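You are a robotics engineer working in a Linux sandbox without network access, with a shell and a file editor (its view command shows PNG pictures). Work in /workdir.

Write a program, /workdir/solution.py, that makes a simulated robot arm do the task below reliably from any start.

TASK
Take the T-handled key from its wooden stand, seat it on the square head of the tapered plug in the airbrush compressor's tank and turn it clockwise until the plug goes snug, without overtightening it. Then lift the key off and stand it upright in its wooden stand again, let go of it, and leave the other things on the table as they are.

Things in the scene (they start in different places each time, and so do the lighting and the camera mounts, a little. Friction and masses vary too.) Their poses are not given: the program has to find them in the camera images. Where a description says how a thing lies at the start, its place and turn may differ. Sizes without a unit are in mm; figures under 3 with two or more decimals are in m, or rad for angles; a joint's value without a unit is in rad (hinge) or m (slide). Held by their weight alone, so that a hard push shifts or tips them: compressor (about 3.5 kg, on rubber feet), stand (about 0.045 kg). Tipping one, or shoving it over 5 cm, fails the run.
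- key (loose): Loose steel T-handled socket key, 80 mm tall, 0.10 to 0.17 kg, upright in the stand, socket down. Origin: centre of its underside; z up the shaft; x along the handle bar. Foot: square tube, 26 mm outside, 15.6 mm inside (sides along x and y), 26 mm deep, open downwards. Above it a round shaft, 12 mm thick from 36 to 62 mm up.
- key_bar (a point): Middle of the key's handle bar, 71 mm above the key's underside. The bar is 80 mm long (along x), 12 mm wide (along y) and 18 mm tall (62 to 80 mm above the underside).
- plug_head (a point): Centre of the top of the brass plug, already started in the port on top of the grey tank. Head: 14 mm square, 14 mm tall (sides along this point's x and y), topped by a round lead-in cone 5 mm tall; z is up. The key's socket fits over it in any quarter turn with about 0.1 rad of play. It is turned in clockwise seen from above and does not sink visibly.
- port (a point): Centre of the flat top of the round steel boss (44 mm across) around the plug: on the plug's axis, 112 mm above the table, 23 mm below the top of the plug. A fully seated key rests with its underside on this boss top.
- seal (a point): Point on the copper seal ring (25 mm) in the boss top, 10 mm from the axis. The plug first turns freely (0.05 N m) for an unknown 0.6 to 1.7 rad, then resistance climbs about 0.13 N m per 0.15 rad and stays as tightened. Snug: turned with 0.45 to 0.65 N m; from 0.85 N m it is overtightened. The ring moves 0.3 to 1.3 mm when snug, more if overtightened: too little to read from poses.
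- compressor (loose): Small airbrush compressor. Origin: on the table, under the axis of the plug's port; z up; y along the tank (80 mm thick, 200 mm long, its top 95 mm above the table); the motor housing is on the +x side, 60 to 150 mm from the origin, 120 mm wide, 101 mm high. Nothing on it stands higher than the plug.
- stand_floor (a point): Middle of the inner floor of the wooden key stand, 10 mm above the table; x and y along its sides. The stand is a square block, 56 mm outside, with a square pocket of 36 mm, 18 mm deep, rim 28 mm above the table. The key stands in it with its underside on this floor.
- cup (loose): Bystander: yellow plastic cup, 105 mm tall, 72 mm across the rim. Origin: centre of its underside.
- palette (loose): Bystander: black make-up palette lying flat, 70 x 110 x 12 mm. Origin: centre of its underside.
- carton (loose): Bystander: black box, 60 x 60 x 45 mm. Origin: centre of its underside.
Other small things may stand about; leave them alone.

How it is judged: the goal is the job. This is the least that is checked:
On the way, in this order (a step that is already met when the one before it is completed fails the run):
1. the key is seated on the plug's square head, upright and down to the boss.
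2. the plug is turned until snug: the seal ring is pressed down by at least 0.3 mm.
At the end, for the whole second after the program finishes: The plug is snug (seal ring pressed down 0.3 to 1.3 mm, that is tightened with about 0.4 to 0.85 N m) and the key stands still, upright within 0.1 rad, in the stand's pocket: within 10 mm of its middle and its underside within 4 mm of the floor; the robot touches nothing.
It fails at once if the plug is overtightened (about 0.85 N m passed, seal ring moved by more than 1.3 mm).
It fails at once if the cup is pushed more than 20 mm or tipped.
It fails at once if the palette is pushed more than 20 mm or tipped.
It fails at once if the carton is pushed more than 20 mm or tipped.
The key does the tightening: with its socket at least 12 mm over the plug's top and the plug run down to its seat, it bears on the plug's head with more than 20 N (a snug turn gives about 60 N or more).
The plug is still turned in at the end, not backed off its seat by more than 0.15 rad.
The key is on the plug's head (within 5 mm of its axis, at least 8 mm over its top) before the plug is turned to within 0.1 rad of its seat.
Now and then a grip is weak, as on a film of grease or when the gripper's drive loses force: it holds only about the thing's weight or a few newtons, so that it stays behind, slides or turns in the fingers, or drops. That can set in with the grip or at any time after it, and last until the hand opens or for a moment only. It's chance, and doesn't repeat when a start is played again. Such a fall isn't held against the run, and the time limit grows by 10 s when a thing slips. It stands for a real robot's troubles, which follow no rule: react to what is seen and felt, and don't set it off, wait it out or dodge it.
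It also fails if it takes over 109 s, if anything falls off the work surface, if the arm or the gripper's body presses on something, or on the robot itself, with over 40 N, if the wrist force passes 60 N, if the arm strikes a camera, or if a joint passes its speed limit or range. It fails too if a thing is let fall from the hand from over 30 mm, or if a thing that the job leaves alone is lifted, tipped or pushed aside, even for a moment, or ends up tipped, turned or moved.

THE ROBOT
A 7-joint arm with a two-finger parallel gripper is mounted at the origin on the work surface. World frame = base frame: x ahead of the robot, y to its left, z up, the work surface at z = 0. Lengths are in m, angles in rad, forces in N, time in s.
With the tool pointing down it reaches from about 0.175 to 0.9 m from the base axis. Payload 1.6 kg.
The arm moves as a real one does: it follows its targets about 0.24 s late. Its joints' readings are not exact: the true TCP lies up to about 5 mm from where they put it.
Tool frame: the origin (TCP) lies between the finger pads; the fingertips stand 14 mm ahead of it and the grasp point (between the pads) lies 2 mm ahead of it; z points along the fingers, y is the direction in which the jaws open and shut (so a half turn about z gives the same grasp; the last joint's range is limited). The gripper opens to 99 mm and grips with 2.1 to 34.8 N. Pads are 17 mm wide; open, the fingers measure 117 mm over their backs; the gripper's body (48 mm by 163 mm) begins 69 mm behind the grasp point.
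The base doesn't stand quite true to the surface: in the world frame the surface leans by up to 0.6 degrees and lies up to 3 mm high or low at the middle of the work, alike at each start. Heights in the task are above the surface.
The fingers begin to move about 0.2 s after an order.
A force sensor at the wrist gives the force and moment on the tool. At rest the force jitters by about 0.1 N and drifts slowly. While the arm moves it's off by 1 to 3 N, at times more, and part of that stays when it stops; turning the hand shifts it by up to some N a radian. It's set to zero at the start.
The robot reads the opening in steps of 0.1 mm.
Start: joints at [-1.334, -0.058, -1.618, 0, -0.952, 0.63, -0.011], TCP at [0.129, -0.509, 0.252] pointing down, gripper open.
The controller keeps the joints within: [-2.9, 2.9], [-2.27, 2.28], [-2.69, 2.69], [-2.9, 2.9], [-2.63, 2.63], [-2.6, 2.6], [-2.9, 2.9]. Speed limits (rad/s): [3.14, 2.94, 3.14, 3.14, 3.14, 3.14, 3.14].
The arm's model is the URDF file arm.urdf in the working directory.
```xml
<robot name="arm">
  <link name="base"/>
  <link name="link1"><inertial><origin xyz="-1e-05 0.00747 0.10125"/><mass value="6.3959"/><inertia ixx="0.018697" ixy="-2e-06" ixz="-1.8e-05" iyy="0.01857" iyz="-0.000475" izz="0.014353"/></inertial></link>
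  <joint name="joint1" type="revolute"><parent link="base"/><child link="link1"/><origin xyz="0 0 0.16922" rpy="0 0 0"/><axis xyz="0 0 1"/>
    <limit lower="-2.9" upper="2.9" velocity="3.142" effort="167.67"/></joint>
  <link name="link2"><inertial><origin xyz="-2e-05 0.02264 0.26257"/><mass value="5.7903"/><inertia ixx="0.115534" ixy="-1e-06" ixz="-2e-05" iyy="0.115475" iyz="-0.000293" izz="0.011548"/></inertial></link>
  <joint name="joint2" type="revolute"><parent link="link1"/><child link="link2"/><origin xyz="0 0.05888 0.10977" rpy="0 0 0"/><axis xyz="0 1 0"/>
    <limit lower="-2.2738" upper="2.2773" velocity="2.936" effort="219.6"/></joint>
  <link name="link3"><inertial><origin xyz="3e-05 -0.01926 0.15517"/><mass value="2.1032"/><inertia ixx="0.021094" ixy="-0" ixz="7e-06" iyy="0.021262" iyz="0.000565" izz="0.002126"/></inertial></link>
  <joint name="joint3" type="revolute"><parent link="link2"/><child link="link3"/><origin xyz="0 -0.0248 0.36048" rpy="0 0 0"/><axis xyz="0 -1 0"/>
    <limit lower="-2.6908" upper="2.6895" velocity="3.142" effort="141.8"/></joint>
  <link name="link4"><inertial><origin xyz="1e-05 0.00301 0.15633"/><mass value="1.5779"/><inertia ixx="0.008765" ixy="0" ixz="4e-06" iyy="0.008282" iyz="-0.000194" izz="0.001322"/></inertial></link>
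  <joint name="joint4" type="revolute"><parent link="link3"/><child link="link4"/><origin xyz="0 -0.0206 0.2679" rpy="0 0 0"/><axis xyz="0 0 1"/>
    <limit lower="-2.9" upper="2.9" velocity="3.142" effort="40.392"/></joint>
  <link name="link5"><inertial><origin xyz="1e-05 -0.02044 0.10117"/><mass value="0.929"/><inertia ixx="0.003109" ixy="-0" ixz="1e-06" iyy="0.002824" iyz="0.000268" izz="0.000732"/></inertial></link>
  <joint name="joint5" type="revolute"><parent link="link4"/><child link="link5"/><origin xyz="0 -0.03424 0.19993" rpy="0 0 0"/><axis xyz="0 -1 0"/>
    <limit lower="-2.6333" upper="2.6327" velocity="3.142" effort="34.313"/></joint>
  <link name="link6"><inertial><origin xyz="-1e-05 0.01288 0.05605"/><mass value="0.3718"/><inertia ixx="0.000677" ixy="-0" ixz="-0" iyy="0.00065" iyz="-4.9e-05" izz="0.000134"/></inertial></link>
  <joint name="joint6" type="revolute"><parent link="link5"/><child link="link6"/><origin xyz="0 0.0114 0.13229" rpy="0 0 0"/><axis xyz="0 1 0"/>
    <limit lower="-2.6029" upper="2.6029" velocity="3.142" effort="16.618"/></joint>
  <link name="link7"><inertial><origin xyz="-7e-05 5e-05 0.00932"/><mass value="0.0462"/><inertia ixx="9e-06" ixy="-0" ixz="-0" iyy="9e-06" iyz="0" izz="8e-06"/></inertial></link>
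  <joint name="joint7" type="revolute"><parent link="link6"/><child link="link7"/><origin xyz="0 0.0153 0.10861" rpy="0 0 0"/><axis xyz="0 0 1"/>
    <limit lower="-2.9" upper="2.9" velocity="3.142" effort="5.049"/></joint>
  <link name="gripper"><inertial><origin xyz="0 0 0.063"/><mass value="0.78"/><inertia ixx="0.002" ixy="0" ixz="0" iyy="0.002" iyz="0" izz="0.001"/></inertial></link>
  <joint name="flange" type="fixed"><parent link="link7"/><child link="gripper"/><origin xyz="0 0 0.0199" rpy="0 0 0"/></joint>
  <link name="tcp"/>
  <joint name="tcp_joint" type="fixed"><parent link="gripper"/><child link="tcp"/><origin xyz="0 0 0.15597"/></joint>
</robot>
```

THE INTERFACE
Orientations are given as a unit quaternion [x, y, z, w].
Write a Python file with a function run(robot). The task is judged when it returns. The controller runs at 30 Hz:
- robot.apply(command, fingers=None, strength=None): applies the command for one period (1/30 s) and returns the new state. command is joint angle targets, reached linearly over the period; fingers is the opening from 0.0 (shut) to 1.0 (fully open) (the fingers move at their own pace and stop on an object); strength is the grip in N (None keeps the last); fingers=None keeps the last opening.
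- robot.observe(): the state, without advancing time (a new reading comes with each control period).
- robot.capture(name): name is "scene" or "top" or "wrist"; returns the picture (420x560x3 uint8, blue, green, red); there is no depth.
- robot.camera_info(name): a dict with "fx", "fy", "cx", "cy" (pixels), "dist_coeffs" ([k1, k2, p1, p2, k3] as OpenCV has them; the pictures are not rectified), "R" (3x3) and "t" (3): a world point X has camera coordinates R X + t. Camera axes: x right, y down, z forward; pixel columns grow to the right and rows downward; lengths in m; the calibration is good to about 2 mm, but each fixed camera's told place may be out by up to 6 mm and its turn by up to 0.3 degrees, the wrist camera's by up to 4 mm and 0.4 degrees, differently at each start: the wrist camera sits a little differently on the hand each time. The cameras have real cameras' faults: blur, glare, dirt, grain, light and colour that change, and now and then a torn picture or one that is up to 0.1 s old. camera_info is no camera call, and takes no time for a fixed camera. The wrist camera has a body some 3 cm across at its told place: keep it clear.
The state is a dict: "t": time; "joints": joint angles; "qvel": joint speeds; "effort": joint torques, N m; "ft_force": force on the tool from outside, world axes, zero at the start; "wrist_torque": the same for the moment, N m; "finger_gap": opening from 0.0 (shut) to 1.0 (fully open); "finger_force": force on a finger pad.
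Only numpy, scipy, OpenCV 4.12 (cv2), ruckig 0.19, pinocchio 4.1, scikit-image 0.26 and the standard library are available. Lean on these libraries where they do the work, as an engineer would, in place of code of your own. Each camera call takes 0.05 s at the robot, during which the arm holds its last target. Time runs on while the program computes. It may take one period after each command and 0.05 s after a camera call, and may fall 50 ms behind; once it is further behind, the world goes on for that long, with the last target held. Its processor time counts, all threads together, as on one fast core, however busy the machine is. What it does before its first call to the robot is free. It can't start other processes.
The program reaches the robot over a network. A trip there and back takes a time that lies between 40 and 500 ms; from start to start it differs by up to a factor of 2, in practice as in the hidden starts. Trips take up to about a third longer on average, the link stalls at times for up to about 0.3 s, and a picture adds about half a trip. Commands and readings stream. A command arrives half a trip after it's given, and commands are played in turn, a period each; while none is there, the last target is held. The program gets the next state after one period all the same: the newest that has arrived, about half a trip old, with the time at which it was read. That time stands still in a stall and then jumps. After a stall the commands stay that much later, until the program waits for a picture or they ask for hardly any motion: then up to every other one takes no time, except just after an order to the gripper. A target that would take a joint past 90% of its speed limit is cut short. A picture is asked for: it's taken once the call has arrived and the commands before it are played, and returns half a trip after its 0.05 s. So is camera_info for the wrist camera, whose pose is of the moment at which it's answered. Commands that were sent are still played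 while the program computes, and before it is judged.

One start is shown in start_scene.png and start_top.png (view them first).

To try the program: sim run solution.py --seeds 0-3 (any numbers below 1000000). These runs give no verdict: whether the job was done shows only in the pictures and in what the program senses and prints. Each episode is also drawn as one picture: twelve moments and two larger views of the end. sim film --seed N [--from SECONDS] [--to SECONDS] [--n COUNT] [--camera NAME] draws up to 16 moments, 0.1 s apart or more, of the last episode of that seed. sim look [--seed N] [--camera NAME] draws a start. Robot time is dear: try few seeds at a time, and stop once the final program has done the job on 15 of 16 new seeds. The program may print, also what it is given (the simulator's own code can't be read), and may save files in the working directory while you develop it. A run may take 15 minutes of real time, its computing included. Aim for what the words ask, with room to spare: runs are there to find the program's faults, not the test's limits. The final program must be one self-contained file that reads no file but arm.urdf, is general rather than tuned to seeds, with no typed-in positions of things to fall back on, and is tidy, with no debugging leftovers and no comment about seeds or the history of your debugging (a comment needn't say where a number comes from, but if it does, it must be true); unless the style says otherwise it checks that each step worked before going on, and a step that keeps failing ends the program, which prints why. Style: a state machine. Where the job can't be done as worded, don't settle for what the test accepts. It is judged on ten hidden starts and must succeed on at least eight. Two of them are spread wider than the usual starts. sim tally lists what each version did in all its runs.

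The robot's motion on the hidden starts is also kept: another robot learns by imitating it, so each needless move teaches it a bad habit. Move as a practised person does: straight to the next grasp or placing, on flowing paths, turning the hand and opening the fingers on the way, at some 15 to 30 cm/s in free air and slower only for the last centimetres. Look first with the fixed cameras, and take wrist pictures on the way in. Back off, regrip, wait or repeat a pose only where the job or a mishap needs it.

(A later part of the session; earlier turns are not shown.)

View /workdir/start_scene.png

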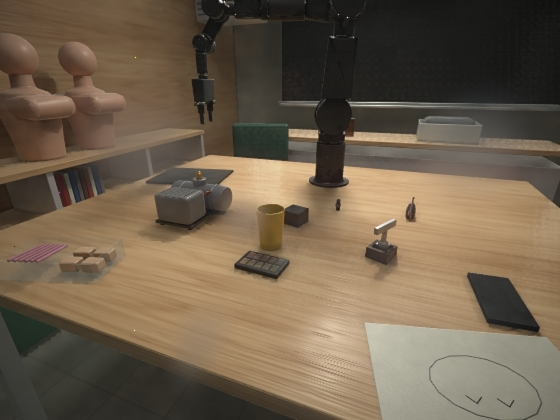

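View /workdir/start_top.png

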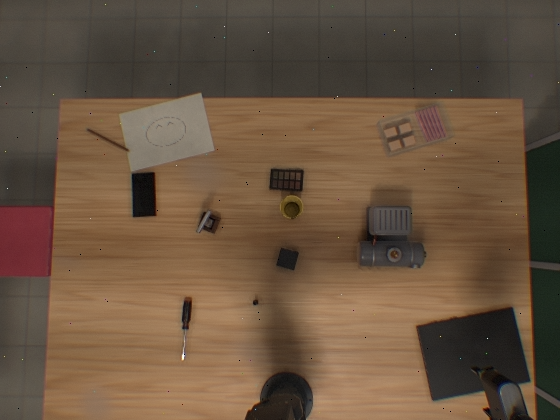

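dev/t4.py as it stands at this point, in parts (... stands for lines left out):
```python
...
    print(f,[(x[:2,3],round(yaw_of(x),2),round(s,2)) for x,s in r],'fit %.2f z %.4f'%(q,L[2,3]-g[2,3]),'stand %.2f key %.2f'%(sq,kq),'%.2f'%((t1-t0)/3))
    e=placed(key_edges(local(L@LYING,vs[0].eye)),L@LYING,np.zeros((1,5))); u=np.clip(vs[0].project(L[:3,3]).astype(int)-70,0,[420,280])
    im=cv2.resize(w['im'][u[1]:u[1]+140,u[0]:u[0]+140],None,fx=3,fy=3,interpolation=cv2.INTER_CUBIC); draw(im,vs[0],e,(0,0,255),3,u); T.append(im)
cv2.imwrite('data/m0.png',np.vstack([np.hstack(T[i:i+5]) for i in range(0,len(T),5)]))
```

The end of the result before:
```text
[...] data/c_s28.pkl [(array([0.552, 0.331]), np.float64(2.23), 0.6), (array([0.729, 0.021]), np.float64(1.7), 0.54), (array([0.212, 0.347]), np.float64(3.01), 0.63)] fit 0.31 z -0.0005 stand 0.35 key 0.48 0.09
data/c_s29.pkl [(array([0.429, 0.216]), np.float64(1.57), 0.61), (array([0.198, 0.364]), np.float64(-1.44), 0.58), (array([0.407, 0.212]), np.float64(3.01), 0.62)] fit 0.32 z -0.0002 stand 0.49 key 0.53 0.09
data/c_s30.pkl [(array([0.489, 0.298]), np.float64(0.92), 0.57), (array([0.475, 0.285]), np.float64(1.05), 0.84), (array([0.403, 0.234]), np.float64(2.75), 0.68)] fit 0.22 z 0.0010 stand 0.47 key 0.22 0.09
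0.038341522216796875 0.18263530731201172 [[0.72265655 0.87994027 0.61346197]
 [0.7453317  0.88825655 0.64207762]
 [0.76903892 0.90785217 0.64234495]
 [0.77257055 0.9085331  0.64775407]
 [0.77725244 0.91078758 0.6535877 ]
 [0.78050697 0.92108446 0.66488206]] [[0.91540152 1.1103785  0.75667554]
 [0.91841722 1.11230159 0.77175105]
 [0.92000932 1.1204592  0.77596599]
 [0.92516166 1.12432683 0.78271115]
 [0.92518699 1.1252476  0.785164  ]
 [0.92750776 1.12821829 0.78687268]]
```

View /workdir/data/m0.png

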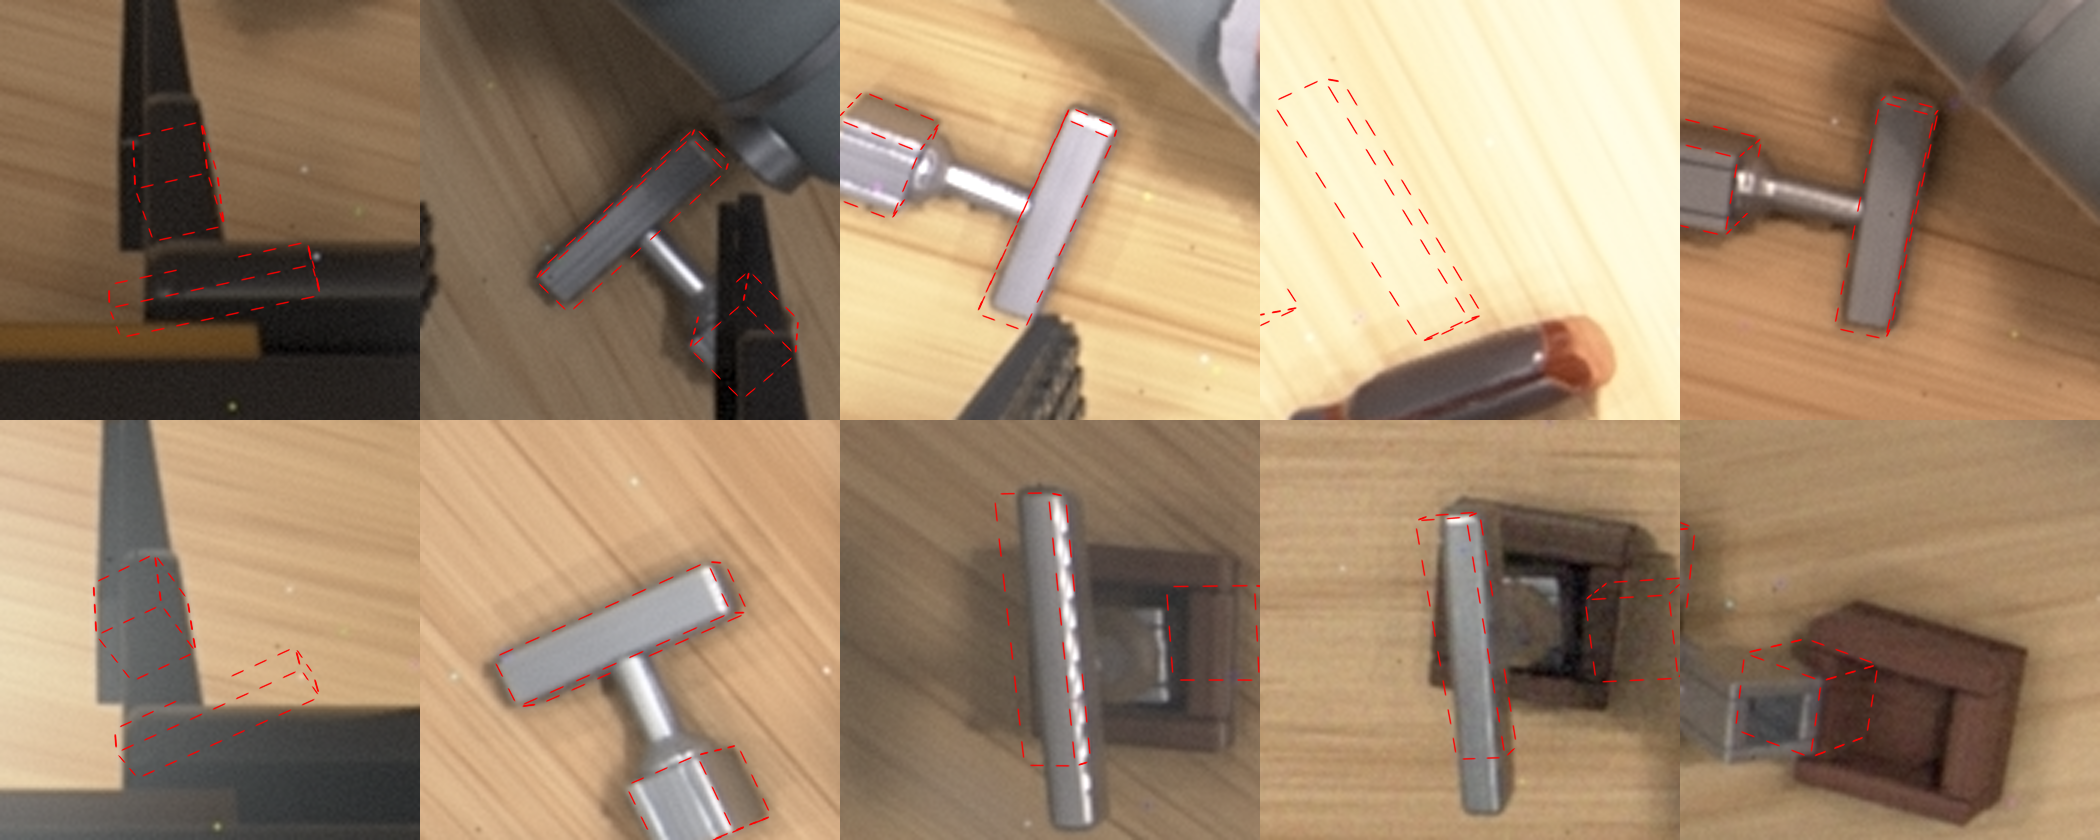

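```bash
cd /workdir; cp solution.py dev/v1.py; python3 - <<'E'
s=open('solution.py').read()
a=s.index("class Arm:"); b=s.index("def run(robot)")
s=s[:a]+'''def route(start, goal, height, lift_blend=0.05, drop_blend=0.04):
    """Legs to the goal that cross the table with the TCP no lower than `height`."""
    if np.linalg.norm((goal - start)[:2]) < 0.02 and np.linalg.norm((goal - start)[3:]) < 0.4:
        return [(goal, TRAVEL, 0)]
    up, over = (np.r_[pose[:2], max(pose[2], height), pose[3:]] for pose in (start, goal))
    return [(up, TRAVEL, lift_blend), (over, TRAVEL, drop_blend), (goal, 0.2, 0)]


def above(pose, height):
    return pose + [0, 0, height, 0, 0]


def easy_yaw(place):
    """The hand's yaw over a place with the last joint in the middle of its range."""
    return np.arctan2(place[1], place[0])


def hand_for(held, underside, yaw):
    """The hand pose that stands a key, whose frame in the hand is `held`, upright on a point."""
    tilt = -tilt_of(held)
    return np.r_[underside - frame(underside, yaw, tilt)[:3, :3] @ held[:3, 3], yaw, tilt]


class Arm:
    """Streams hand poses to the robot and keeps its latest readings."""

    def __init__(self, robot):
        self.robot = robot
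        self.model = pin.buildModelFromUrdf("arm.urdf")
        self.data, self.tcp = self.model.createData(), self.model.getFrameId("tcp")
        self.state = robot.observe()
        self.joints = np.array(self.state["joints"])
        self.pose = np.r_[self.hand[:3, 3], yaw_of(self.hand), 0.0]   # the last pose asked for
        self.wrenches, self.bias = deque(maxlen=8), np.zeros(6)
        self.opening = FULL_GAP
        self.held_width = 0.0       # of what the fingers ought to be holding
        self.last_held = self.pose

    def forward(self, joints):
        pin.framesForwardKinematics(self.model, self.data, np.asarray(joints))
        return self.data.oMf[self.tcp].homogeneous

    def inverse(self, pose, joints):
        """Joints for a pose near that of `joints`, sparing the forearm's roll."""
        goal, weights = frame(pose[:3], *pose[3:]) @ DOWN, np.array([1, 1, 1, 0.05, 1, 1, 1])
        for _ in range(3):
            T = self.forward(joints)
            error = np.r_[goal[:3, 3] - T[:3, 3], pin.log3(goal[:3, :3] @ T[:3, :3].T)]
            J = pin.computeFrameJacobian(self.model, self.data, joints, self.tcp, pin.LOCAL_WORLD_ALIGNED)
            joints = joints + weights * (J.T @ np.linalg.solve(J * weights @ J.T + 1e-6 * np.eye(6), error))
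        return joints

    def can_follow(self, legs):
        """Whether the legs keep the joints within their range and speed and the wrist off the table."""
        joints, stride = self.joints, 3
        for pose in flowing_path(self.pose, legs)[::stride]:
            before, joints = joints, self.inverse(pose, joints)
            if (np.any(abs(joints) > self.model.upperPositionLimit - 0.06)
                    or np.any(abs(joints - before) > 0.75 * self.model.velocityLimit * stride * DT)
                    or np.linalg.norm(self.forward(joints)[:3, 3] - pose[:3]) > MM
                    or min(self.data.oMi[joint].translation[2] for joint in (5, 6)) < 0.08):
                return False
        return True

    @property
    def tool(self):
        return self.forward(self.state["joints"])

    @property
    def hand(self):
        return self.tool @ DOWN

    @property
    def measured(self):
        T = self.hand
        return np.r_[T[:3, 3], nearest(yaw_of(T), 2 * np.pi, self.pose[3]), tilt_of(T)]

    @property
    def gap(self):
        return self.state["finger_gap"] * FULL_GAP

    @property
    def lost(self):
        return self.gap < self.held_width - 6 * MM

    @property
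    def weak(self):
        """The pads press too little on what they hold, or it has prised them apart."""
        return self.held_width > 0 and (self.state["finger_force"] < 0.8 * GRIP or self.gap > self.held_width + 2 * MM)

    @property
    def wrench(self):
        return np.mean(list(self.wrenches)[-3:], 0) - self.bias

    @property
    def bearing(self):
        """Something pushes the hand up.  A weak grip slides before much of a push is felt."""
        return self.wrench[2] > (1.8 if self.weak else 4.0)

    def tare(self):
        self.bias = np.mean(self.wrenches, 0)

    def give_way(self):
        """One period's yielding to the level force on the key's foot.

        That force is taken from the moments, which drift far less than the forces.
        """
        wrench = self.wrench
        return np.clip(0.6 * MM * np.array([-wrench[4], wrench[3]]) / LEVER, -4 * MM, 4 * MM) * DT

    def send(self, pose):
        self.pose = np.array(pose)
        self.joints = self.inverse(self.pose, self.joints)
        self.state = self.robot.apply(self.joints, self.opening / FULL_GAP, GRIP)
        self.wrenches.append(np.r_[self.state["ft_force"], self.state["wrist_torque"]])
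        if not self.lost:
            self.last_held = self.measured

    def step(self, pose):
        self.send(pose)
        if self.lost:
            raise KeyLost

    def move(self, legs, until=lambda: False):
        """Follows the legs; brakes and returns False if `until` comes true on the way."""
        path = flowing_path(self.pose, legs)
        for i, pose in enumerate(path):
            self.send(pose)
            if self.lost or until():
                for at in i + np.cumsum(np.linspace(1, 0, 8)[1:]):
                    self.send([np.interp(at, np.arange(len(path)), axis) for axis in path.T])
                self.step(self.pose)
                return False
        return True

    def touch_down(self, level):
        """Sinks until something bears the hand, expected at the height `level`, and rests there.

        Returns how far above that level the hand has stopped.
        """
        pose = self.pose.copy()
        self.tare()
        while not self.bearing and self.measured[2] > level - OVERREACH:
            pose[2] -= np.interp(pose[2] - level, [1.5 * MM, 4 * MM], [CREEP, 0.016]) * DT
            self.step(pose)
        pose[2] = self.measured[2]
        self.step(pose)
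        return pose[2] - level

    def wait(self, until, longest):
        """Holds the pose until the condition is met; False if it is not met in time."""
        for _ in range(round(longest / DT)):
            if until():
                return True
            self.step(self.pose)
        return until()

    def arrive(self, within):
        self.wait(lambda: np.linalg.norm((self.measured - self.pose) * [1, 1, 1, 0.15, 0.15]) < within, 1.5)

    def grip(self, width):
        """Closes gently on a thing of the given width; False if something else is between the fingers."""
        for self.opening in np.arange(self.opening, width, -0.1 * DT):
            self.step(self.pose)
        self.tare()
        self.opening = 0.0
        self.wait(lambda: self.state["finger_force"] > 0.9 * GRIP, 1.5)
        self.held_width = width if abs(self.gap - width) < 2 * MM else 0.0
        return self.held_width > 0

    def let_go(self, opening):
        free = self.gap + 5 * MM
        self.held_width, self.opening = 0.0, opening
        if not self.wait(lambda: self.gap > min(free, opening - MM), 2.5):
            raise Failure("the fingers do not open")


class TorqueGauge:
    """The torque on the plug.

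    The sensor's zero wanders as the hand turns.  It is learnt while the plug runs freely against
    its known friction, and carried on from there in a straight line.
    """

    def __init__(self, zero):
        self.line, self.free = np.array([0.0, zero]), []

    def read(self, angle, moment):
        torque = moment - np.polyval(self.line, angle)
        if angle > PLAY and abs(torque - FREE_TORQUE) < 0.04:
            self.free.append((angle, moment - FREE_TORQUE))
            settled = np.array([sample for sample in self.free if 0.07 < angle - sample[0] < 0.7])
            if len(settled) > 2:
                middle = settled.mean(0)
                angles, zeros = (settled - middle).T
                slope = np.mean(angles * zeros) / (np.mean(angles * angles) + 0.05 ** 2)
                self.line = np.array([slope, middle[1] - slope * middle[0]])
        return torque


class Clutter:
    """How high the table is covered, from a top picture: for the tilted hand to keep clear of things."""

    STEP = 5 * MM
    # Fingers wide open, body, camera and wrist, as corners of boxes in the hand's frame.
    HAND = np.array([[(-10, 49, -12), (10, 60, 67)], [(-10, -60, -12), (10, -49, 67)], [(-24, -82, 67), (24, 82, 160)],
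                     [(24, 5, 118), (100, 41, 154)], [(-50, -50, 160), (50, 50, 330)]]) * MM

    def __init__(self, top, compressor, correction):
        self.xs, self.ys = np.arange(-0.1, 1.1, self.STEP), np.arange(-0.9, 0.9, self.STEP)
        colour = top.plan(cv2.GaussianBlur(top.against_table(), (0, 0), 1.0), self.xs - correction[0],
                          self.ys - correction[1], 0.045)
        tint = colour[..., 0] - colour[..., 2]
        xy = grid(self.xs, self.ys) - (compressor[:3, 3] + correction)[:2]
        machine = patch(xy, yaw_of(compressor), (0.055, 0), (0.105, 0.12), MM).reshape(tint.shape) > 0
        plain = 0.4 * np.percentile(tint[machine], 75)
        covered = (abs(tint) > plain) | (colour.mean(-1) < -0.9)
        tall = machine | (tint < -plain)
        self.heights = cv2.dilate(covered * np.where(tall, 0.11, 0.05), np.ones((3, 3)))
        self.hand = np.concatenate([grid(*np.linspace(low, high, 9).T) for low, high in self.HAND])

    def height(self, points):
        cells = np.round((points[:, :2] - [self.xs[0], self.ys[0]]) / self.STEP).astype(int)
        return self.heights[tuple(np.clip(cells, 0, np.array(self.heights.shape) - 1).T)]

    def fits(self, pose):
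        points = self.hand @ frame(pose[:3], *pose[3:])[:3, :3].T + pose[:3]
        height = self.height(points)
        return np.all((height == 0) | (points[:, 2] > height)) and np.hypot(*points[:, :2].T).min() > BASE_RADIUS

    def free_spots(self, near):
        """Roomy places within easy reach, the nearest first."""
        spots = [frame([0, 0, 0], bearing)[:3, 0] * reach for bearing, reach in grid(span(0.8, 0.1), [0.52, 0.58, 0.64])]
        room = grid(span(0.06, 0.01), span(0.06, 0.01), [0])
        spots = [spot for spot in spots if not self.height(spot + room).any()]
        return sorted(spots, key=lambda spot: np.linalg.norm((spot - near)[:2]))


# --------------------------------------------------------------------------------------- job

class Job:
    """The state machine: each state is a method that returns the next state, or None at the end.

    Without mishap: survey, approach_key, sight_key, grasp, close, carry_to_plug, sight_plug, seat,
    tighten, carry_to_stand, sight_stand, place, withdraw, check.
    """

    TRIES = 6

    def __init__(self, robot):
        self.robot, self.arm = robot, Arm(robot)
        self.wrist_info = robot.camera_info("wrist")
        self.mount = np.linalg.inv(self.arm.tool) @ camera_pose(self.wrist_info)
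        self.calibrated = False
        self.visits = Counter()
        self.first_view = self.compressor = None
        self.correction = None      # from places told by the top camera to places seen from the wrist
        self.stand = self.port = self.head_yaw = None
        self.key = None             # the key's frame where it last stood...
        self.support = "stand"      # ...on this: "stand", "plug" or "table"
        self.held = WELL_HELD       # the key's frame in the hand's
        self.snug = False
        self.wind_up = 0.0          # by how much the hand must turn back to unload the key
        self.lying = self.rescue = None

    def run(self):
        state = self.survey
        while state:
            self.visits[state] += 1
            if self.visits[state] > self.TRIES:
                raise Failure(f"the step '{state.__name__}' keeps failing")
            self.say(state.__name__)
            try:
                state = state()
            except KeyLost:
                state = self.key_lost

    def say(self, text):
        print(f"{self.robot.observe()['t']:5.1f} s  {text}")

    def look(self):
        """A wrist view in the world frame, once the hand has nearly come to rest."""
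        self.arm.arrive(5 * MM)
        image = self.robot.capture("wrist")
        self.arm.state = self.robot.observe()
        if self.arm.lost:
            raise KeyLost
        return View(image, self.wrist_info, self.arm.tool @ self.mount)

    def look_from_top(self):
        info = self.robot.camera_info("top")
        return View(self.robot.capture("top"), info, camera_pose(info))

    def check_held_key(self, view):
        held, quality = fit_held_key(view, self.arm.hand)
        shift = abs(held - self.held)[:3, 3]
        if quality > SEEN and (shift[0] > 2.5 * MM or shift[2] > 5 * MM or abs(tilt_of(held) - tilt_of(self.held)) > 0.04):
            self.say("  the key has moved in the fingers")
            self.held = held

    # Fetching the key.

    def survey(self):
        """Finds the compressor and the stand with the top camera; a doubtful key gets more pictures."""
        self.first_view = self.look_from_top()
        (self.compressor, likeness), (self.stand, score) = spot_compressor(self.first_view), spot_key(self.first_view)
        if likeness < 0.55 or score < (0.82 if self.visits[self.survey] < 3 else 0.65):
            return self.survey
        self.key = self.stand
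        return self.approach_key

    def approach_key(self):
        arm, place = self.arm, self.key[:3, 3]
        room = 0.9 if self.support == "plug" and not self.snug else 0.0   # for the last joint to turn on
        yaw = nearest(yaw_of(self.key), np.pi, easy_yaw(place) + room)
        arm.opening = OPEN_GAP
        arm.move(route(arm.pose, hand_for(WELL_HELD, place + 0.055 * UP, yaw), EMPTY_Z, drop_blend=0.1))
        return self.sight_key

    def sight_key(self):
        view = self.look()
        if not self.calibrated:
            view.pose = self.mount
            fingers, quality = fit_fingers(view, self.arm.gap)
            if quality < SEEN:
                return self.sight_key
            self.mount, self.calibrated = np.linalg.inv(fingers) @ self.mount, True
            view.pose = self.arm.tool @ self.mount
        if self.support == "stand":
            stand, quality = fit_stand(view, self.stand, 26 * MM, [BAR])
            key, key_quality = fit_upright_key(view, stand, 6 * MM, [BLOCK])
            quality = min(quality + 0.05, key_quality)
        else:
            key, quality = fit_upright_key(view, self.key, 10 * MM)
        if quality < SEEN:
            return self.sight_key if self.correction is None or self.visits[self.sight_key] % 2 else self.search
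        if self.support == "stand":
            key[2, 3] = stand[2, 3] = (key[2, 3] + stand[2, 3]) / 2
            if self.correction is None:
                self.correction = (stand - self.stand)[:3, 3]
                self.port = self.compressor[:3, 3] + BOSS_Z * UP + self.correction
            self.stand = stand
        self.key = key
        return self.grasp

    def grasp(self):
        arm = self.arm
        pose = hand_for(WELL_HELD, self.key[:3, 3], nearest(yaw_of(self.key), np.pi, arm.pose[3]))
        arm.tare()
        if not arm.move([(above(pose, 0.028), NEAR, 0.02), (pose, 0.06, 0)], until=lambda: arm.wrench[2] > 7):
            return self.approach_key
        arm.arrive(6 * MM)
        return self.close

    def close(self):
        self.held, self.wind_up = WELL_HELD, 0.0
        if not self.arm.grip(BAR_WIDTH):
            self.arm.let_go(OPEN_GAP)
            return self.approach_key
        if self.arm.weak:
            return self.regrip
        if self.snug:
            return self.carry_to_stand
        return self.tighten if self.support == "plug" else self.carry_to_plug

    def regrip(self):
        """Takes a fresh hold of the key where it stands."""
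        arm = self.arm
        arm.let_go(2 * BAR_WIDTH)
        arm.move([(hand_for(WELL_HELD, self.key[:3, 3], arm.pose[3]), NEAR, 0)])
        arm.arrive(2 * MM)
        return self.close

    # At the plug.

    def carry_to_plug(self):
        """Stops short of the plug, where the key does not hide it, with the last joint wound back."""
        arm, start = self.arm, self.arm.pose
        yaw = max(start[3], easy_yaw(self.port) - WRIST_LIMIT + LONGEST_TURN + QUARTER / 2)
        beside = (frame(self.port, yaw) @ [-0.02, 0.012, PLUG_HEIGHT + 0.028, 1])[:3]
        goal = hand_for(self.held, beside, yaw)

        def weak_over_stand():
            return arm.weak and self.support == "stand" and np.linalg.norm((arm.pose - start)[:2]) < 5 * MM

        if not arm.move(route(start, goal, goal[2]), until=weak_over_stand):
            self.say("  the grip is weak")
            return self.carry_to_stand
        return self.sight_plug

    def sight_plug(self):
        view = self.look()
        self.check_held_key(view)
        port, quality = fit_port(view, self.port)
        yaw, distinctness = fit_head(view, port)
        if quality < SEEN or distinctness < 0.08:
            return self.sight_plug
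        self.port, self.head_yaw = port, yaw
        return self.seat

    def seat(self):
        """Lowers the socket over the head, giving way sideways and twisting a little if it catches."""
        arm = self.arm
        yaw = nearest(self.head_yaw, QUARTER, arm.pose[3])
        seated = hand_for(self.held, self.port, yaw)
        arm.move([(above(seated, PLUG_HEIGHT + 0.015), 0.2, 0.02), (above(seated, PLUG_HEIGHT + 0.003), 0.03, 0)])
        arm.tare()
        pose, caught = arm.pose.copy(), 0.0
        while True:
            height = arm.measured[2] - seated[2]
            if height < -OVERREACH or arm.bearing and height < 8 * MM:
                break
            if caught > 4:
                self.say("  the socket does not go on")
                return self.back_off
            pose[:2] += arm.give_way()
            if arm.bearing:
                caught += DT
                pose[2] = arm.measured[2] - 1.2 * MM
                pose[3] = yaw + 0.25 * np.sin(2 * max(caught - 0.85, 0))
            else:
                pose[2] -= (CREEP if pose[2] - seated[2] < 3 * MM else 0.018 if height < 16 * MM else 0.009) * DT
            arm.step(pose)
        firm = arm.bearing and not arm.weak and self.held is WELL_HELD
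        pose[2] = arm.measured[2]
        arm.step(pose)
        self.key, self.support = frame(self.port, pose[3]), "plug"
        return self.tighten if firm else self.regrip

    def back_off(self):
        arm = self.arm
        arm.move([(above(arm.pose, 0.03), NEAR, 0)])
        return self.carry_to_plug

    def tighten(self):
        """Turns clockwise, never asking for more than would just make the plug snug."""
        arm = self.arm
        axis = (frame(arm.pose[:3], *arm.pose[3:]) @ self.held)[:3, 3]
        gauge = TorqueGauge(arm.bias[5])
        start, speed, end = arm.pose[3], 0.0, None
        for _ in range(round(15 / DT)):
            turned, asked = start - arm.measured[3], start - arm.pose[3]
            torque = gauge.read(turned, arm.wrench[5] + arm.bias[5])
            self.key, self.wind_up = frame(axis, arm.measured[3]), WIND_UP * torque + PLAY / 3
            if torque < SNUG_TORQUE:
                end = None
            elif end is None:
                end = turned + FOLLOW_THROUGH
            if end is not None and (turned > end - 0.015 or torque > MOST_TORQUE):
                self.say(f"  snug at {torque:.2f} N m after {turned:.2f} rad")
                self.snug = True
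                return self.unwind if arm.weak else self.carry_to_stand
            if arm.weak or arm.joints[6] > WRIST_LIMIT + 0.05:
                return self.unwind
            target = end or turned + FOLLOW_THROUGH + (SNUG_TORQUE - torque) / CLIMB
            speed = min(np.clip(4 * (target - asked), 0, 0.7), speed + 2 * DT)
            axis[:2] += arm.give_way()
            axis[2] += np.clip(0.1 * MM * (arm.wrench[2] - 1), -MM, MM) * DT
            arm.step(hand_for(self.held, axis, arm.pose[3] - speed * DT))
        raise Failure("the plug does not go snug")

    def unwind(self):
        """Unloads the key after a broken-off turn; takes it half a turn further back if the joint ran out."""
        arm = self.arm
        out_of_range = arm.joints[6] > WRIST_LIMIT - 0.3 and not self.snug
        prised = max(arm.gap - BAR_WIDTH, 0) / PAD_WIDTH
        self.key = self.key @ frame([0, 0, 0], prised + self.wind_up)
        arm.move([(hand_for(self.held, self.key[:3, 3], nearest(yaw_of(self.key), np.pi, arm.pose[3])), NEAR, 0)])
        arm.arrive(3 * MM)
        if not out_of_range:
            return self.regrip
        arm.let_go(OPEN_GAP)
        arm.move([(above(arm.pose, 0.055), 0.2, 0)])
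        return self.approach_key

    # Putting the key back.

    def carry_to_stand(self):
        arm, place = self.arm, self.stand[:3, 3]
        unloaded = arm.pose + [0, 0, 0, self.wind_up, 0]
        yaw = nearest(yaw_of(self.stand), np.pi, np.clip(unloaded[3], easy_yaw(place) - 1, easy_yaw(place) + 1))
        legs = route(unloaded, hand_for(self.held, place + 0.06 * UP, yaw), self.port[2] + PLUG_HEIGHT + 0.028 + HOLD)
        if self.support == "plug":
            legs = [(unloaded, NEAR, 0.004), (legs[0][0], NEAR, 0.018)] + legs[1:]
        arm.move(legs)
        return self.sight_stand

    def sight_stand(self):
        view = self.look()
        self.check_held_key(view)
        reach = 10 * MM if self.visits[self.sight_stand] == 1 and not self.visits[self.key_lost] else 50 * MM
        stand, quality = fit_stand(view, self.stand, reach, [box + [0, 0, 0.06, 0.06] for box in (FOOT, BAR)])
        if quality < SEEN - 0.05:
            return self.sight_stand
        self.stand[:2] = stand[:2]
        return self.place

    def place(self):
        arm = self.arm
        down = hand_for(self.held, self.stand[:3, 3], nearest(yaw_of(self.stand), QUARTER, arm.pose[3]))
        arm.move([(above(down, 0.035), NEAR, 0.015), (above(down, BLOCK[3] + 0.006), 0.05, 0)])
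        self.key, self.support, self.wind_up = self.stand, "stand", 0.0
        if arm.touch_down(down[2]) > 11 * MM:
            self.say("  the key has met the rim")
            return self.carry_to_stand
        return self.withdraw if self.snug else self.regrip

    def withdraw(self):
        self.arm.let_go(OPEN_GAP)
        self.arm.move([(above(self.arm.pose, 0.06), 0.2, 0)])
        return self.check

    def check(self):
        key, quality = fit_upright_key(self.look(), self.stand, 6 * MM, [BLOCK])
        x, y, z = local(self.stand, key[:3, 3])
        if quality < SEEN or z > 5 * MM:
            return self.check if self.visits[self.check] % 2 else self.sight_key
        self.say(f"  done: the key stands {np.hypot(x, y) / MM:.1f} mm from the middle of its stand")
        return None

    # Getting a lost key back.

    def key_lost(self):
        """A key lost over the plug or the stand has most likely stayed there."""
        arm = self.arm
        arm.held_width, arm.opening = 0.0, OPEN_GAP
        self.wind_up, where = 0.0, arm.last_held
        if np.linalg.norm(where[:2] - self.port[:2]) < 8 * MM:
            self.key, self.support = frame(self.port, where[3]), "plug"
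        elif np.linalg.norm(where[:2] - self.stand[:2, 3]) < 20 * MM:
            self.stand = frame(self.stand[:3, 3], nearest(yaw_of(self.stand), QUARTER, where[3]))
            self.key, self.support = self.stand, "stand"
        else:
            self.key = frame(where[:3], where[3])
            return self.search
        return self.approach_key

    def search(self):
        """Looks for a key lying flat from high above where it was lost, and then from either side."""
        arm = self.arm
        x, y = (frame([0, 0, 0], (0, 0.4, -0.4)[(self.visits[self.search] - 1) % 3]) @ self.key[:, 3])[:2]
        arm.opening = FULL_GAP
        arm.move(route(arm.pose, np.array([x, y, 0.28, easy_yaw([x, y]), 0]), 0.22))
        from_wrist, (from_top, score) = spot_lying_key(self.look()), spot_lying_key(self.look_from_top())
        self.lying, score = best_of([from_wrist, (frame(self.correction) @ from_top, score)])
        self.lying[2, 3] = self.stand[2, 3] - FLOOR_Z
        return self.approach_lying_key if score > 0.72 else self.search

    def approach_lying_key(self):
        arm = self.arm
        yaw = nearest(yaw_of(self.lying), 2 * np.pi, easy_yaw(self.lying[:, 3]))
        yaw = np.clip(yaw, *easy_yaw(self.lying[:, 3]) + np.array([-2.6, 2.6]))
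        arm.move(route(arm.pose, np.r_[self.lying[:2, 3], EMPTY_Z, yaw, 0], EMPTY_Z))
        self.lying, quality = fit_lying_key(self.look(), self.lying)
        return self.plan_rescue if quality > SEEN else self.search

    def plan_rescue(self):
        """Finds a grip on the bar's ends, and a free spot where tipping the hand stands the key up."""
        arm, lying = self.arm, self.lying
        clutter = Clutter(self.first_view, self.compressor, self.correction)
        spots = [spot + lying[2, 3] * UP for spot in clutter.free_spots(lying[:3, 3])]
        for lean, side in grid([0.8, 0.55, 0.35, 0.2], [1, -1]):
            yaw = nearest(yaw_of(lying) + (side < 0) * np.pi, 2 * np.pi, easy_yaw(lying[:, 3]))
            pick = np.r_[(frame(lying[:3, 3], yaw_of(lying)) @ [3 * MM, 0, 17 * MM, 1])[:3], yaw, side * lean]
            inward = [(np.r_[pick[:2], EMPTY_Z, pick[3:]], 0.2, 0.01), (above(pick, 0.02), 0.15, 0)]
            if not (clutter.fits(pick) and arm.can_follow(inward + [(pick, NEAR, 0)])):
                continue
            held = np.linalg.inv(frame(pick[:3], *pick[3:])) @ lying @ LYING @ frame([0, 0, 0], -side * QUARTER)
            turns = [0] if side > 0 else [2.2, -2.2]
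            downs = [hand_for(held, spot, easy_yaw(spot) + turn) for spot in spots for turn in turns]
            for down in [down for down in downs if clutter.fits(down)][:4]:
                onward = [(above(pick, 0.2), 0.2, 0.05), (np.r_[down[:2], 0.22, down[3], 0], 0.2, 0.08),
                          (np.r_[down[:2], 0.2, down[3:]], 0.2, 0.03), (above(down, 0.02), 0.15, 0)]
                if arm.can_follow(inward + [(pick, NEAR, 0)] + onward + [(down, NEAR, 0)]):
                    self.rescue, self.held = (inward, pick, onward, down), held
                    return self.pick_lying_key
        raise Failure("the dropped key lies where the hand cannot take it without touching other things")

    def pick_lying_key(self):
        arm, (inward, pick, _, _) = self.arm, self.rescue
        arm.move(inward)
        arm.arrive(10 * MM)
        reached = arm.touch_down(pick[2]) < 6 * MM
        arm.move([(above(arm.pose, MM), NEAR, 0)])
        if reached and arm.grip(BAR_LENGTH):
            return self.stand_key_up
        arm.let_go(FULL_GAP)
        return self.search

    def stand_key_up(self):
        arm, (_, _, onward, down) = self.arm, self.rescue
        arm.move(onward)
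        arm.arrive(10 * MM)
        arm.touch_down(down[2])
        self.key, self.support = frame(arm.pose[:3], *arm.pose[3:]) @ self.held @ frame([0, 0, 0], QUARTER), "table"
        arm.let_go(FULL_GAP)
        arm.move([(above(arm.pose, 0.1), 0.2, 0)])
        return self.approach_key


'''+s[b:]
s=s.replace('''def tool_frame(pose):
    return frame(pose[:3], *pose[3:]) @ DOWN


''','')
s=s.replace('''def fit_upright_key(view, guess, hiding=()):
    offsets = grid(span(6 * MM, MM), span(6 * MM, MM), [0], span(0.33, 0.03), [0])''','''def fit_upright_key(view, guess, reach, hiding=()):
    offsets = grid(span(reach, MM), span(reach, MM), [0], span(0.33, 0.03), [0])''')
s=s.replace('''    offsets = grid(span(reach, 2 * MM), span(reach, 2 * MM), [0], span(12 * reach, 0.075), [0])
''','''    step = max(2 * MM, reach / 16)
    offsets = grid(span(reach, step), span(reach, step), [0], span(15 * reach, 0.075), [0])
''')
s=s.replace('''    offsets = grid(span(20 * MM, 2 * MM), span(20 * MM, 2 * MM), [0], span(0.24, 0.04), [0])
    return view.fit(edges, guess, offsets, [MM, MM, MM, 0.02, 0], [1, 1, 3 * MM, 10, 1], blur=2.5)''','''    offsets = grid(span(18 * MM, 2 * MM), span(18 * MM, 2 * MM), [0], span(0.2, 0.05), [0, 0.2, 0.4])
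    return view.fit(edges, guess, offsets, [MM, MM, MM, 0.02, 0.03], [1, 1, 3 * MM, 10, 0.15], blur=2.5)''')
s=s.replace("[4 * MM, 0.7 * MM, 8 * MM, 1, 0.1])","[MM, 0.7 * MM, 8 * MM, 1, 0.1])").replace("held_key_edges() - HOLD * UP,","held_key_edges() - [0.6 * MM, 0, HOLD],")
s=s.replace("circle(21.4 * MM, 0, 28)","circle(21.25 * MM, 0, 28)")
s=s.replace("BAR_WIDTH = 12 * MM\n","BAR_WIDTH, BAR_LENGTH = 12 * MM, 80 * MM\n")
s=s.replace("FULL_GAP, OPEN_GAP = 99 * MM, 42 * MM","FULL_GAP, OPEN_GAP, PAD_WIDTH = 99 * MM, 42 * MM, 17 * MM")
s=s.replace("CARRY_Z = 0.165         # the key's underside clears everything on the table at this height\n","""EMPTY_Z = 0.175         # the empty fingers clear everything on the table with the TCP at this height
OVERREACH = 8 * MM      # how far below the expected height a touch is still sought
BASE_RADIUS = 0.14      # the hand keeps this far from the arm's first axis
""")
s=s.replace("WORK_X, WORK_Y = (0.15, 0.85), (-0.55, 0.55)     # the part of the table that is searched\n","WORK_X, WORK_Y = (0.15, 0.85), (-0.55, 0.55)     # the part of the table that is searched\nSEEN = 0.3                                       # least support of its edges for a thing to count as seen\n")
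s=s.replace("FREE_TORQUE, SNUG_TORQUE, MOST_TORQUE = 0.05, 0.455, 0.65","FREE_TORQUE, SNUG_TORQUE, MOST_TORQUE = 0.05, 0.45, 0.6")
s=s.replace("LONGEST_TURN = 2.65","""PLAY = 0.25             # of the socket on the head, from one side to the other
WIND_UP = 0.42          # rad per N m by which the hand runs ahead of the loaded key
LONGEST_TURN = 2.65""")
s=s.replace('''# A key lying flat''','''WELL_HELD = frame(-HOLD * UP)   # the key's frame in the hand's after a good grasp

# A key lying flat''')
open('solution.py','w').write(s)
E
cat >> dev/wrap.py <<'E'
def _trace(name):
    f = globals()[name]
    def g(*a, **k):
        r = f(*a, **k); x = r[0]
        if np.ndim(x) == 2: x = '%s yaw %.2f tilt %.3f' % (np.round(x[:3, 3] * 1000, 1).tolist(), yaw_of(x), tilt_of(x))
        elif np.ndim(x) == 1: x = np.round(x * 1000, 1).tolist()
        print('           ', name, x, '%.2f' % r[1]); return r
    globals()[name] = g
for _n in [n for n in list(globals()) if n.startswith(('fit_', 'spot_')) and n != 'spot_grey']: _trace(_n)
_td = Arm.touch_down
def _td2(s, l):
    r = _td(s, l); print('            touch %.1f' % (r * 1000)); return r
Arm.touch_down = _td2
E
cat > dev/t5.py <<'E'
import sys; sys.path.insert(0,'.'); sys.path.insert(0,'dev')
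from solution import *
import pickle,glob,time
np.set_printoptions(precision=2,suppress=True); T=[]
rng=np.random.default_rng(0); ok=n=0
for f in sorted(glob.glob('data/c_s*')):
    D=pickle.load(open(f,'rb')); w,t=D['pics'][-2:]
    class R:
        def observe(s): return w['state']
        def camera_info(s,n): return D[n+'_info']
    j=Job(R()); j.first_view=View(D['pics'][0]['im'],D['top_info'],camera_pose(D['top_info'])); j.compressor=spot_compressor(j.first_view)[0]
    j.correction=(w['vars']['stand']-spot_key(j.first_view)[0])[:3,3]
    c=Clutter(j.first_view,j.compressor,j.correction); im=cv2.cvtColor((c.heights*2000).astype(np.uint8),cv2.COLOR_GRAY2BGR)
    P=lambda p:(int((p[1]-c.ys[0])/c.STEP),int((p[0]-c.xs[0])/c.STEP))
    for s in c.free_spots(np.zeros(3)): cv2.circle(im,P(s),1,(0,255,0),-1)
    a,b=spot_lying_key(View(w['im'],D['wrist_info'],w['T']@w['vars']['mount'])),spot_lying_key(View(t['im'],D['top_info'],camera_pose(D['top_info'])))
    L,s=best_of([a,(frame(j.correction)@b[0],b[1])]); cases=[L] if s>0.72 else []
    while len(cases)<5:
        p=np.array([rng.uniform(.35,.65),rng.uniform(-.35,.35),0])
        if not c.height(p+grid(span(.04,.01),span(.04,.01),[0])).any(): cases.append(frame(p,rng.uniform(-np.pi,np.pi)))
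    q0,p0=j.arm.joints,j.arm.pose
    for i,L in enumerate(cases):
        L[2,3]=-0.007; j.lying=L; e=easy_yaw(L[:,3]); j.arm.joints,j.arm.pose=q0,p0
        for p in flowing_path(p0,route(p0,np.r_[L[:2,3],EMPTY_Z,np.clip(nearest(yaw_of(L),2*np.pi,e),e-2.6,e+2.6),0],EMPTY_Z)): j.arm.joints=j.arm.inverse(p,j.arm.joints)
        j.arm.pose=p; t0=time.time(); n+=1
        try: j.plan_rescue(); r=(j.rescue[1],j.rescue[3]); ok+=1
        except Failure: r=None
        print(f,'real' if i==0 and s>0.72 else '',L[:2,3],'%.2f'%yaw_of(L),r,'%.2f'%(time.time()-t0))
        cv2.arrowedLine(im,P((L@[-.07,0,0,1])),P(L[:,3]),(255,200,0) if r else (0,0,255),1)
    T.append(cv2.resize(im[::-1,::-1],None,fx=1.5,fy=1.5,interpolation=0))
print(ok,n); T+=[T[0]*0]*2
cv2.imwrite('data/m0.png',np.vstack([np.hstack(T[i:i+4]) for i in range(0,len(T),4)]))
E
python3 dev/t5.py
```

View /workdir/data/m0.png

```text
data/c_s21.pkl real [ 0.27 -0.1 ] -0.13 None 0.16
data/c_s21.pkl  [ 0.36 -0.34] 1.97 (array([ 0.36, -0.34,  0.01, -1.17, -0.55]), array([ 0.48, -0.41,  0.07, -2.9 ,  1.15])) 0.08
data/c_s21.pkl  [0.62 0.07] 1.44 None 0.02
data/c_s21.pkl  [0.51 0.3 ] 1.98 (array([ 0.51,  0.31,  0.01, -1.16, -0.8 ]), array([0.47, 0.33, 0.07, 2.8 , 0.9 ])) 0.08
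data/c_s21.pkl  [0.35 0.25] -2.93 None 0.02
data/c_s22.pkl real [0.48 0.2 ] 1.96 None 0.02
data/c_s22.pkl  [0.55 0.1 ] 0.72 None 0.02
data/c_s22.pkl  [0.64 0.13] 0.95 None 0.02
data/c_s22.pkl  [ 0.56 -0.08] -2.29 (array([ 0.55, -0.08,  0.01,  0.85, -0.55]), array([ 0.52, -0.36,  0.07, -2.8 ,  1.15])) 0.07
data/c_s22.pkl  [ 0.62 -0.19] 0.77 (array([ 0.62, -0.19,  0.01, -2.37, -0.8 ]), array([ 0.52, -0.36,  0.07, -2.8 ,  0.9 ])) 0.03
data/c_s23.pkl real [ 0.5  -0.13] -1.70 None 0.02
data/c_s23.pkl  [0.38 0.23] 1.80 (array([ 0.37,  0.24,  0.01, -1.34, -0.35]), array([ 0.43,  0.28,  0.07, -1.6 ,  1.35])) 0.03
data/c_s23.pkl  [0.42 0.26] -2.77 (array([ 0.42,  0.26,  0.01,  0.37, -0.2 ]), array([0.39, 0.42, 0.07, 3.  , 1.5 ])) 0.04
data/c_s23.pkl  [0.49 0.21] -1.69 (array([ 0.48,  0.2 ,  0.01,  1.45, -0.55]), array([ 0.46,  0.24,  0.07, -1.7 ,  1.15])) 0.07
data/c_s23.pkl  [ 0.37 -0.07] -1.89 (array([ 0.36, -0.07,  0.01,  1.25, -0.55]), array([0.49, 0.16, 0.07, 2.5 , 1.15])) 0.11
data/c_s24.pkl real [0.41 0.16] 1.83 None 0.02
data/c_s24.pkl  [0.38 0.06] -1.26 (array([ 0.38,  0.05,  0.01,  1.88, -0.55]), array([0.44, 0.46, 0.07, 3.  , 1.15])) 0.07
data/c_s24.pkl  [ 0.63 -0.09] -2.48 None 0.02
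data/c_s24.pkl  [ 0.63 -0.03] 1.62 None 0.02
data/c_s24.pkl  [ 0.63 -0.27] 1.44 (array([ 0.63, -0.27,  0.01, -1.7 , -0.8 ]), array([ 0.48, -0.41,  0.07, -2.9 ,  0.9 ])) 0.07
data/c_s25.pkl real [ 0.49 -0.24] -1.44 None 0.02
data/c_s25.pkl  [0.63 0.33] -3.05 (array([ 0.63,  0.33,  0.01,  0.09, -0.55]), array([0.55, 0.31, 0.07, 2.7 , 1.15])) 0.12
data/c_s25.pkl  [0.61 0.34] 2.87 None 0.02
data/c_s25.pkl  [0.39 0.33] 2.45 None 0.02
data/c_s25.pkl  [ 0.63 -0.16] 0.24 None 0.02
data/c_s26.pkl  [0.48 0.3 ] -2.89 (array([ 0.48,  0.3 ,  0.01,  0.25, -0.55]), array([ 0.43,  0.28,  0.07, -1.6 ,  1.15])) 0.08
data/c_s26.pkl  [0.35 0.18] 0.08 None 0.13
data/c_s26.pkl  [ 0.39 -0.15] 0.54 None 0.02
data/c_s26.pkl  [0.54 0.32] -0.82 (array([ 0.54,  0.32,  0.01,  2.32, -0.55]), array([0.55, 0.31, 0.07, 2.7 , 1.15])) 0.08
data/c_s26.pkl  [0.47 0.29] -2.87 (array([ 0.47,  0.29,  0.01,  0.27, -0.55]), array([ 0.43,  0.28,  0.07, -1.6 ,  1.15])) 0.08
data/c_s27.pkl real [0.48 0.31] 1.31 (array([ 0.48,  0.31,  0.01, -1.83, -0.55]), array([ 0.43,  0.28,  0.07, -1.6 ,  1.15])) 0.07
data/c_s27.pkl  [ 0.6  -0.34] -0.85 None 0.15
data/c_s27.pkl  [0.43 0.14] 2.79 (array([ 0.43,  0.14,  0.01, -0.35, -0.55]), array([ 0.43,  0.28,  0.07, -1.6 ,  1.15])) 0.12
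data/c_s27.pkl  [0.39 0.26] -2.77 None 0.02
data/c_s27.pkl  [ 0.46 -0.05] -0.07 None 0.02
data/c_s28.pkl  [0.64 0.19] -1.20 (array([ 0.64,  0.19,  0.01,  1.94, -0.55]), array([0.6 , 0.2 , 0.07, 2.5 , 1.15])) 0.07
data/c_s28.pkl  [0.43 0.25] 2.40 (array([ 0.43,  0.26,  0.01, -0.75, -0.55]), array([ 0.46,  0.24,  0.07, -1.7 ,  1.15])) 0.04
data/c_s28.pkl  [ 0.5  -0.11] 3.11 None 0.02
data/c_s28.pkl  [0.61 0.22] 1.05 (array([ 0.62,  0.22,  0.01, -2.09, -0.55]), array([0.6 , 0.2 , 0.07, 2.5 , 1.15])) 0.07
data/c_s28.pkl  [0.55 0.15] -2.09 (array([ 0.55,  0.15,  0.01,  1.05, -0.2 ]), array([0.62, 0.13, 0.07, 2.4 , 1.5 ])) 0.07
data/c_s29.pkl  [0.47 0.29] 0.39 None 0.08
data/c_s29.pkl  [0.58 0.33] 0.56 None 0.02
data/c_s29.pkl  [ 0.64 -0.3 ] -0.00 (array([ 0.64, -0.3 ,  0.01, -3.14, -0.8 ]), array([ 0.55,  0.16,  0.07, -1.9 ,  0.9 ])) 0.08
data/c_s29.pkl  [0.47 0.26] -0.17 None 0.02
data/c_s29.pkl  [0.62 0.19] 2.61 (array([ 0.62,  0.19,  0.01, -0.53, -0.55]), array([0.6 , 0.2 , 0.07, 2.5 , 1.15])) 0.05
data/c_s30.pkl real [0.48 0.29] 1.05 (array([ 0.48,  0.29,  0.01, -2.09, -0.55]), array([ 0.48,  0.32,  0.07, -1.6 ,  1.15])) 0.07
data/c_s30.pkl  [0.4  0.12] -1.14 (array([ 0.4 ,  0.12,  0.01,  2.  , -0.55]), array([ 0.48,  0.32,  0.07, -1.6 ,  1.15])) 0.07
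data/c_s30.pkl  [0.5  0.34] -1.99 (array([ 0.5 ,  0.34,  0.01,  1.15, -0.55]), array([ 0.48,  0.32,  0.07, -1.6 ,  1.15])) 0.07
data/c_s30.pkl  [0.64 0.21] -0.12 (array([ 0.64,  0.21,  0.01,  3.02, -0.8 ]), array([0.6 , 0.2 , 0.07, 2.5 , 0.9 ])) 0.04
data/c_s30.pkl  [0.55 0.29] -2.73 (array([ 0.54,  0.29,  0.01,  0.41, -0.55]), array([0.55, 0.31, 0.07, 2.7 , 1.15])) 0.04
27 50
```

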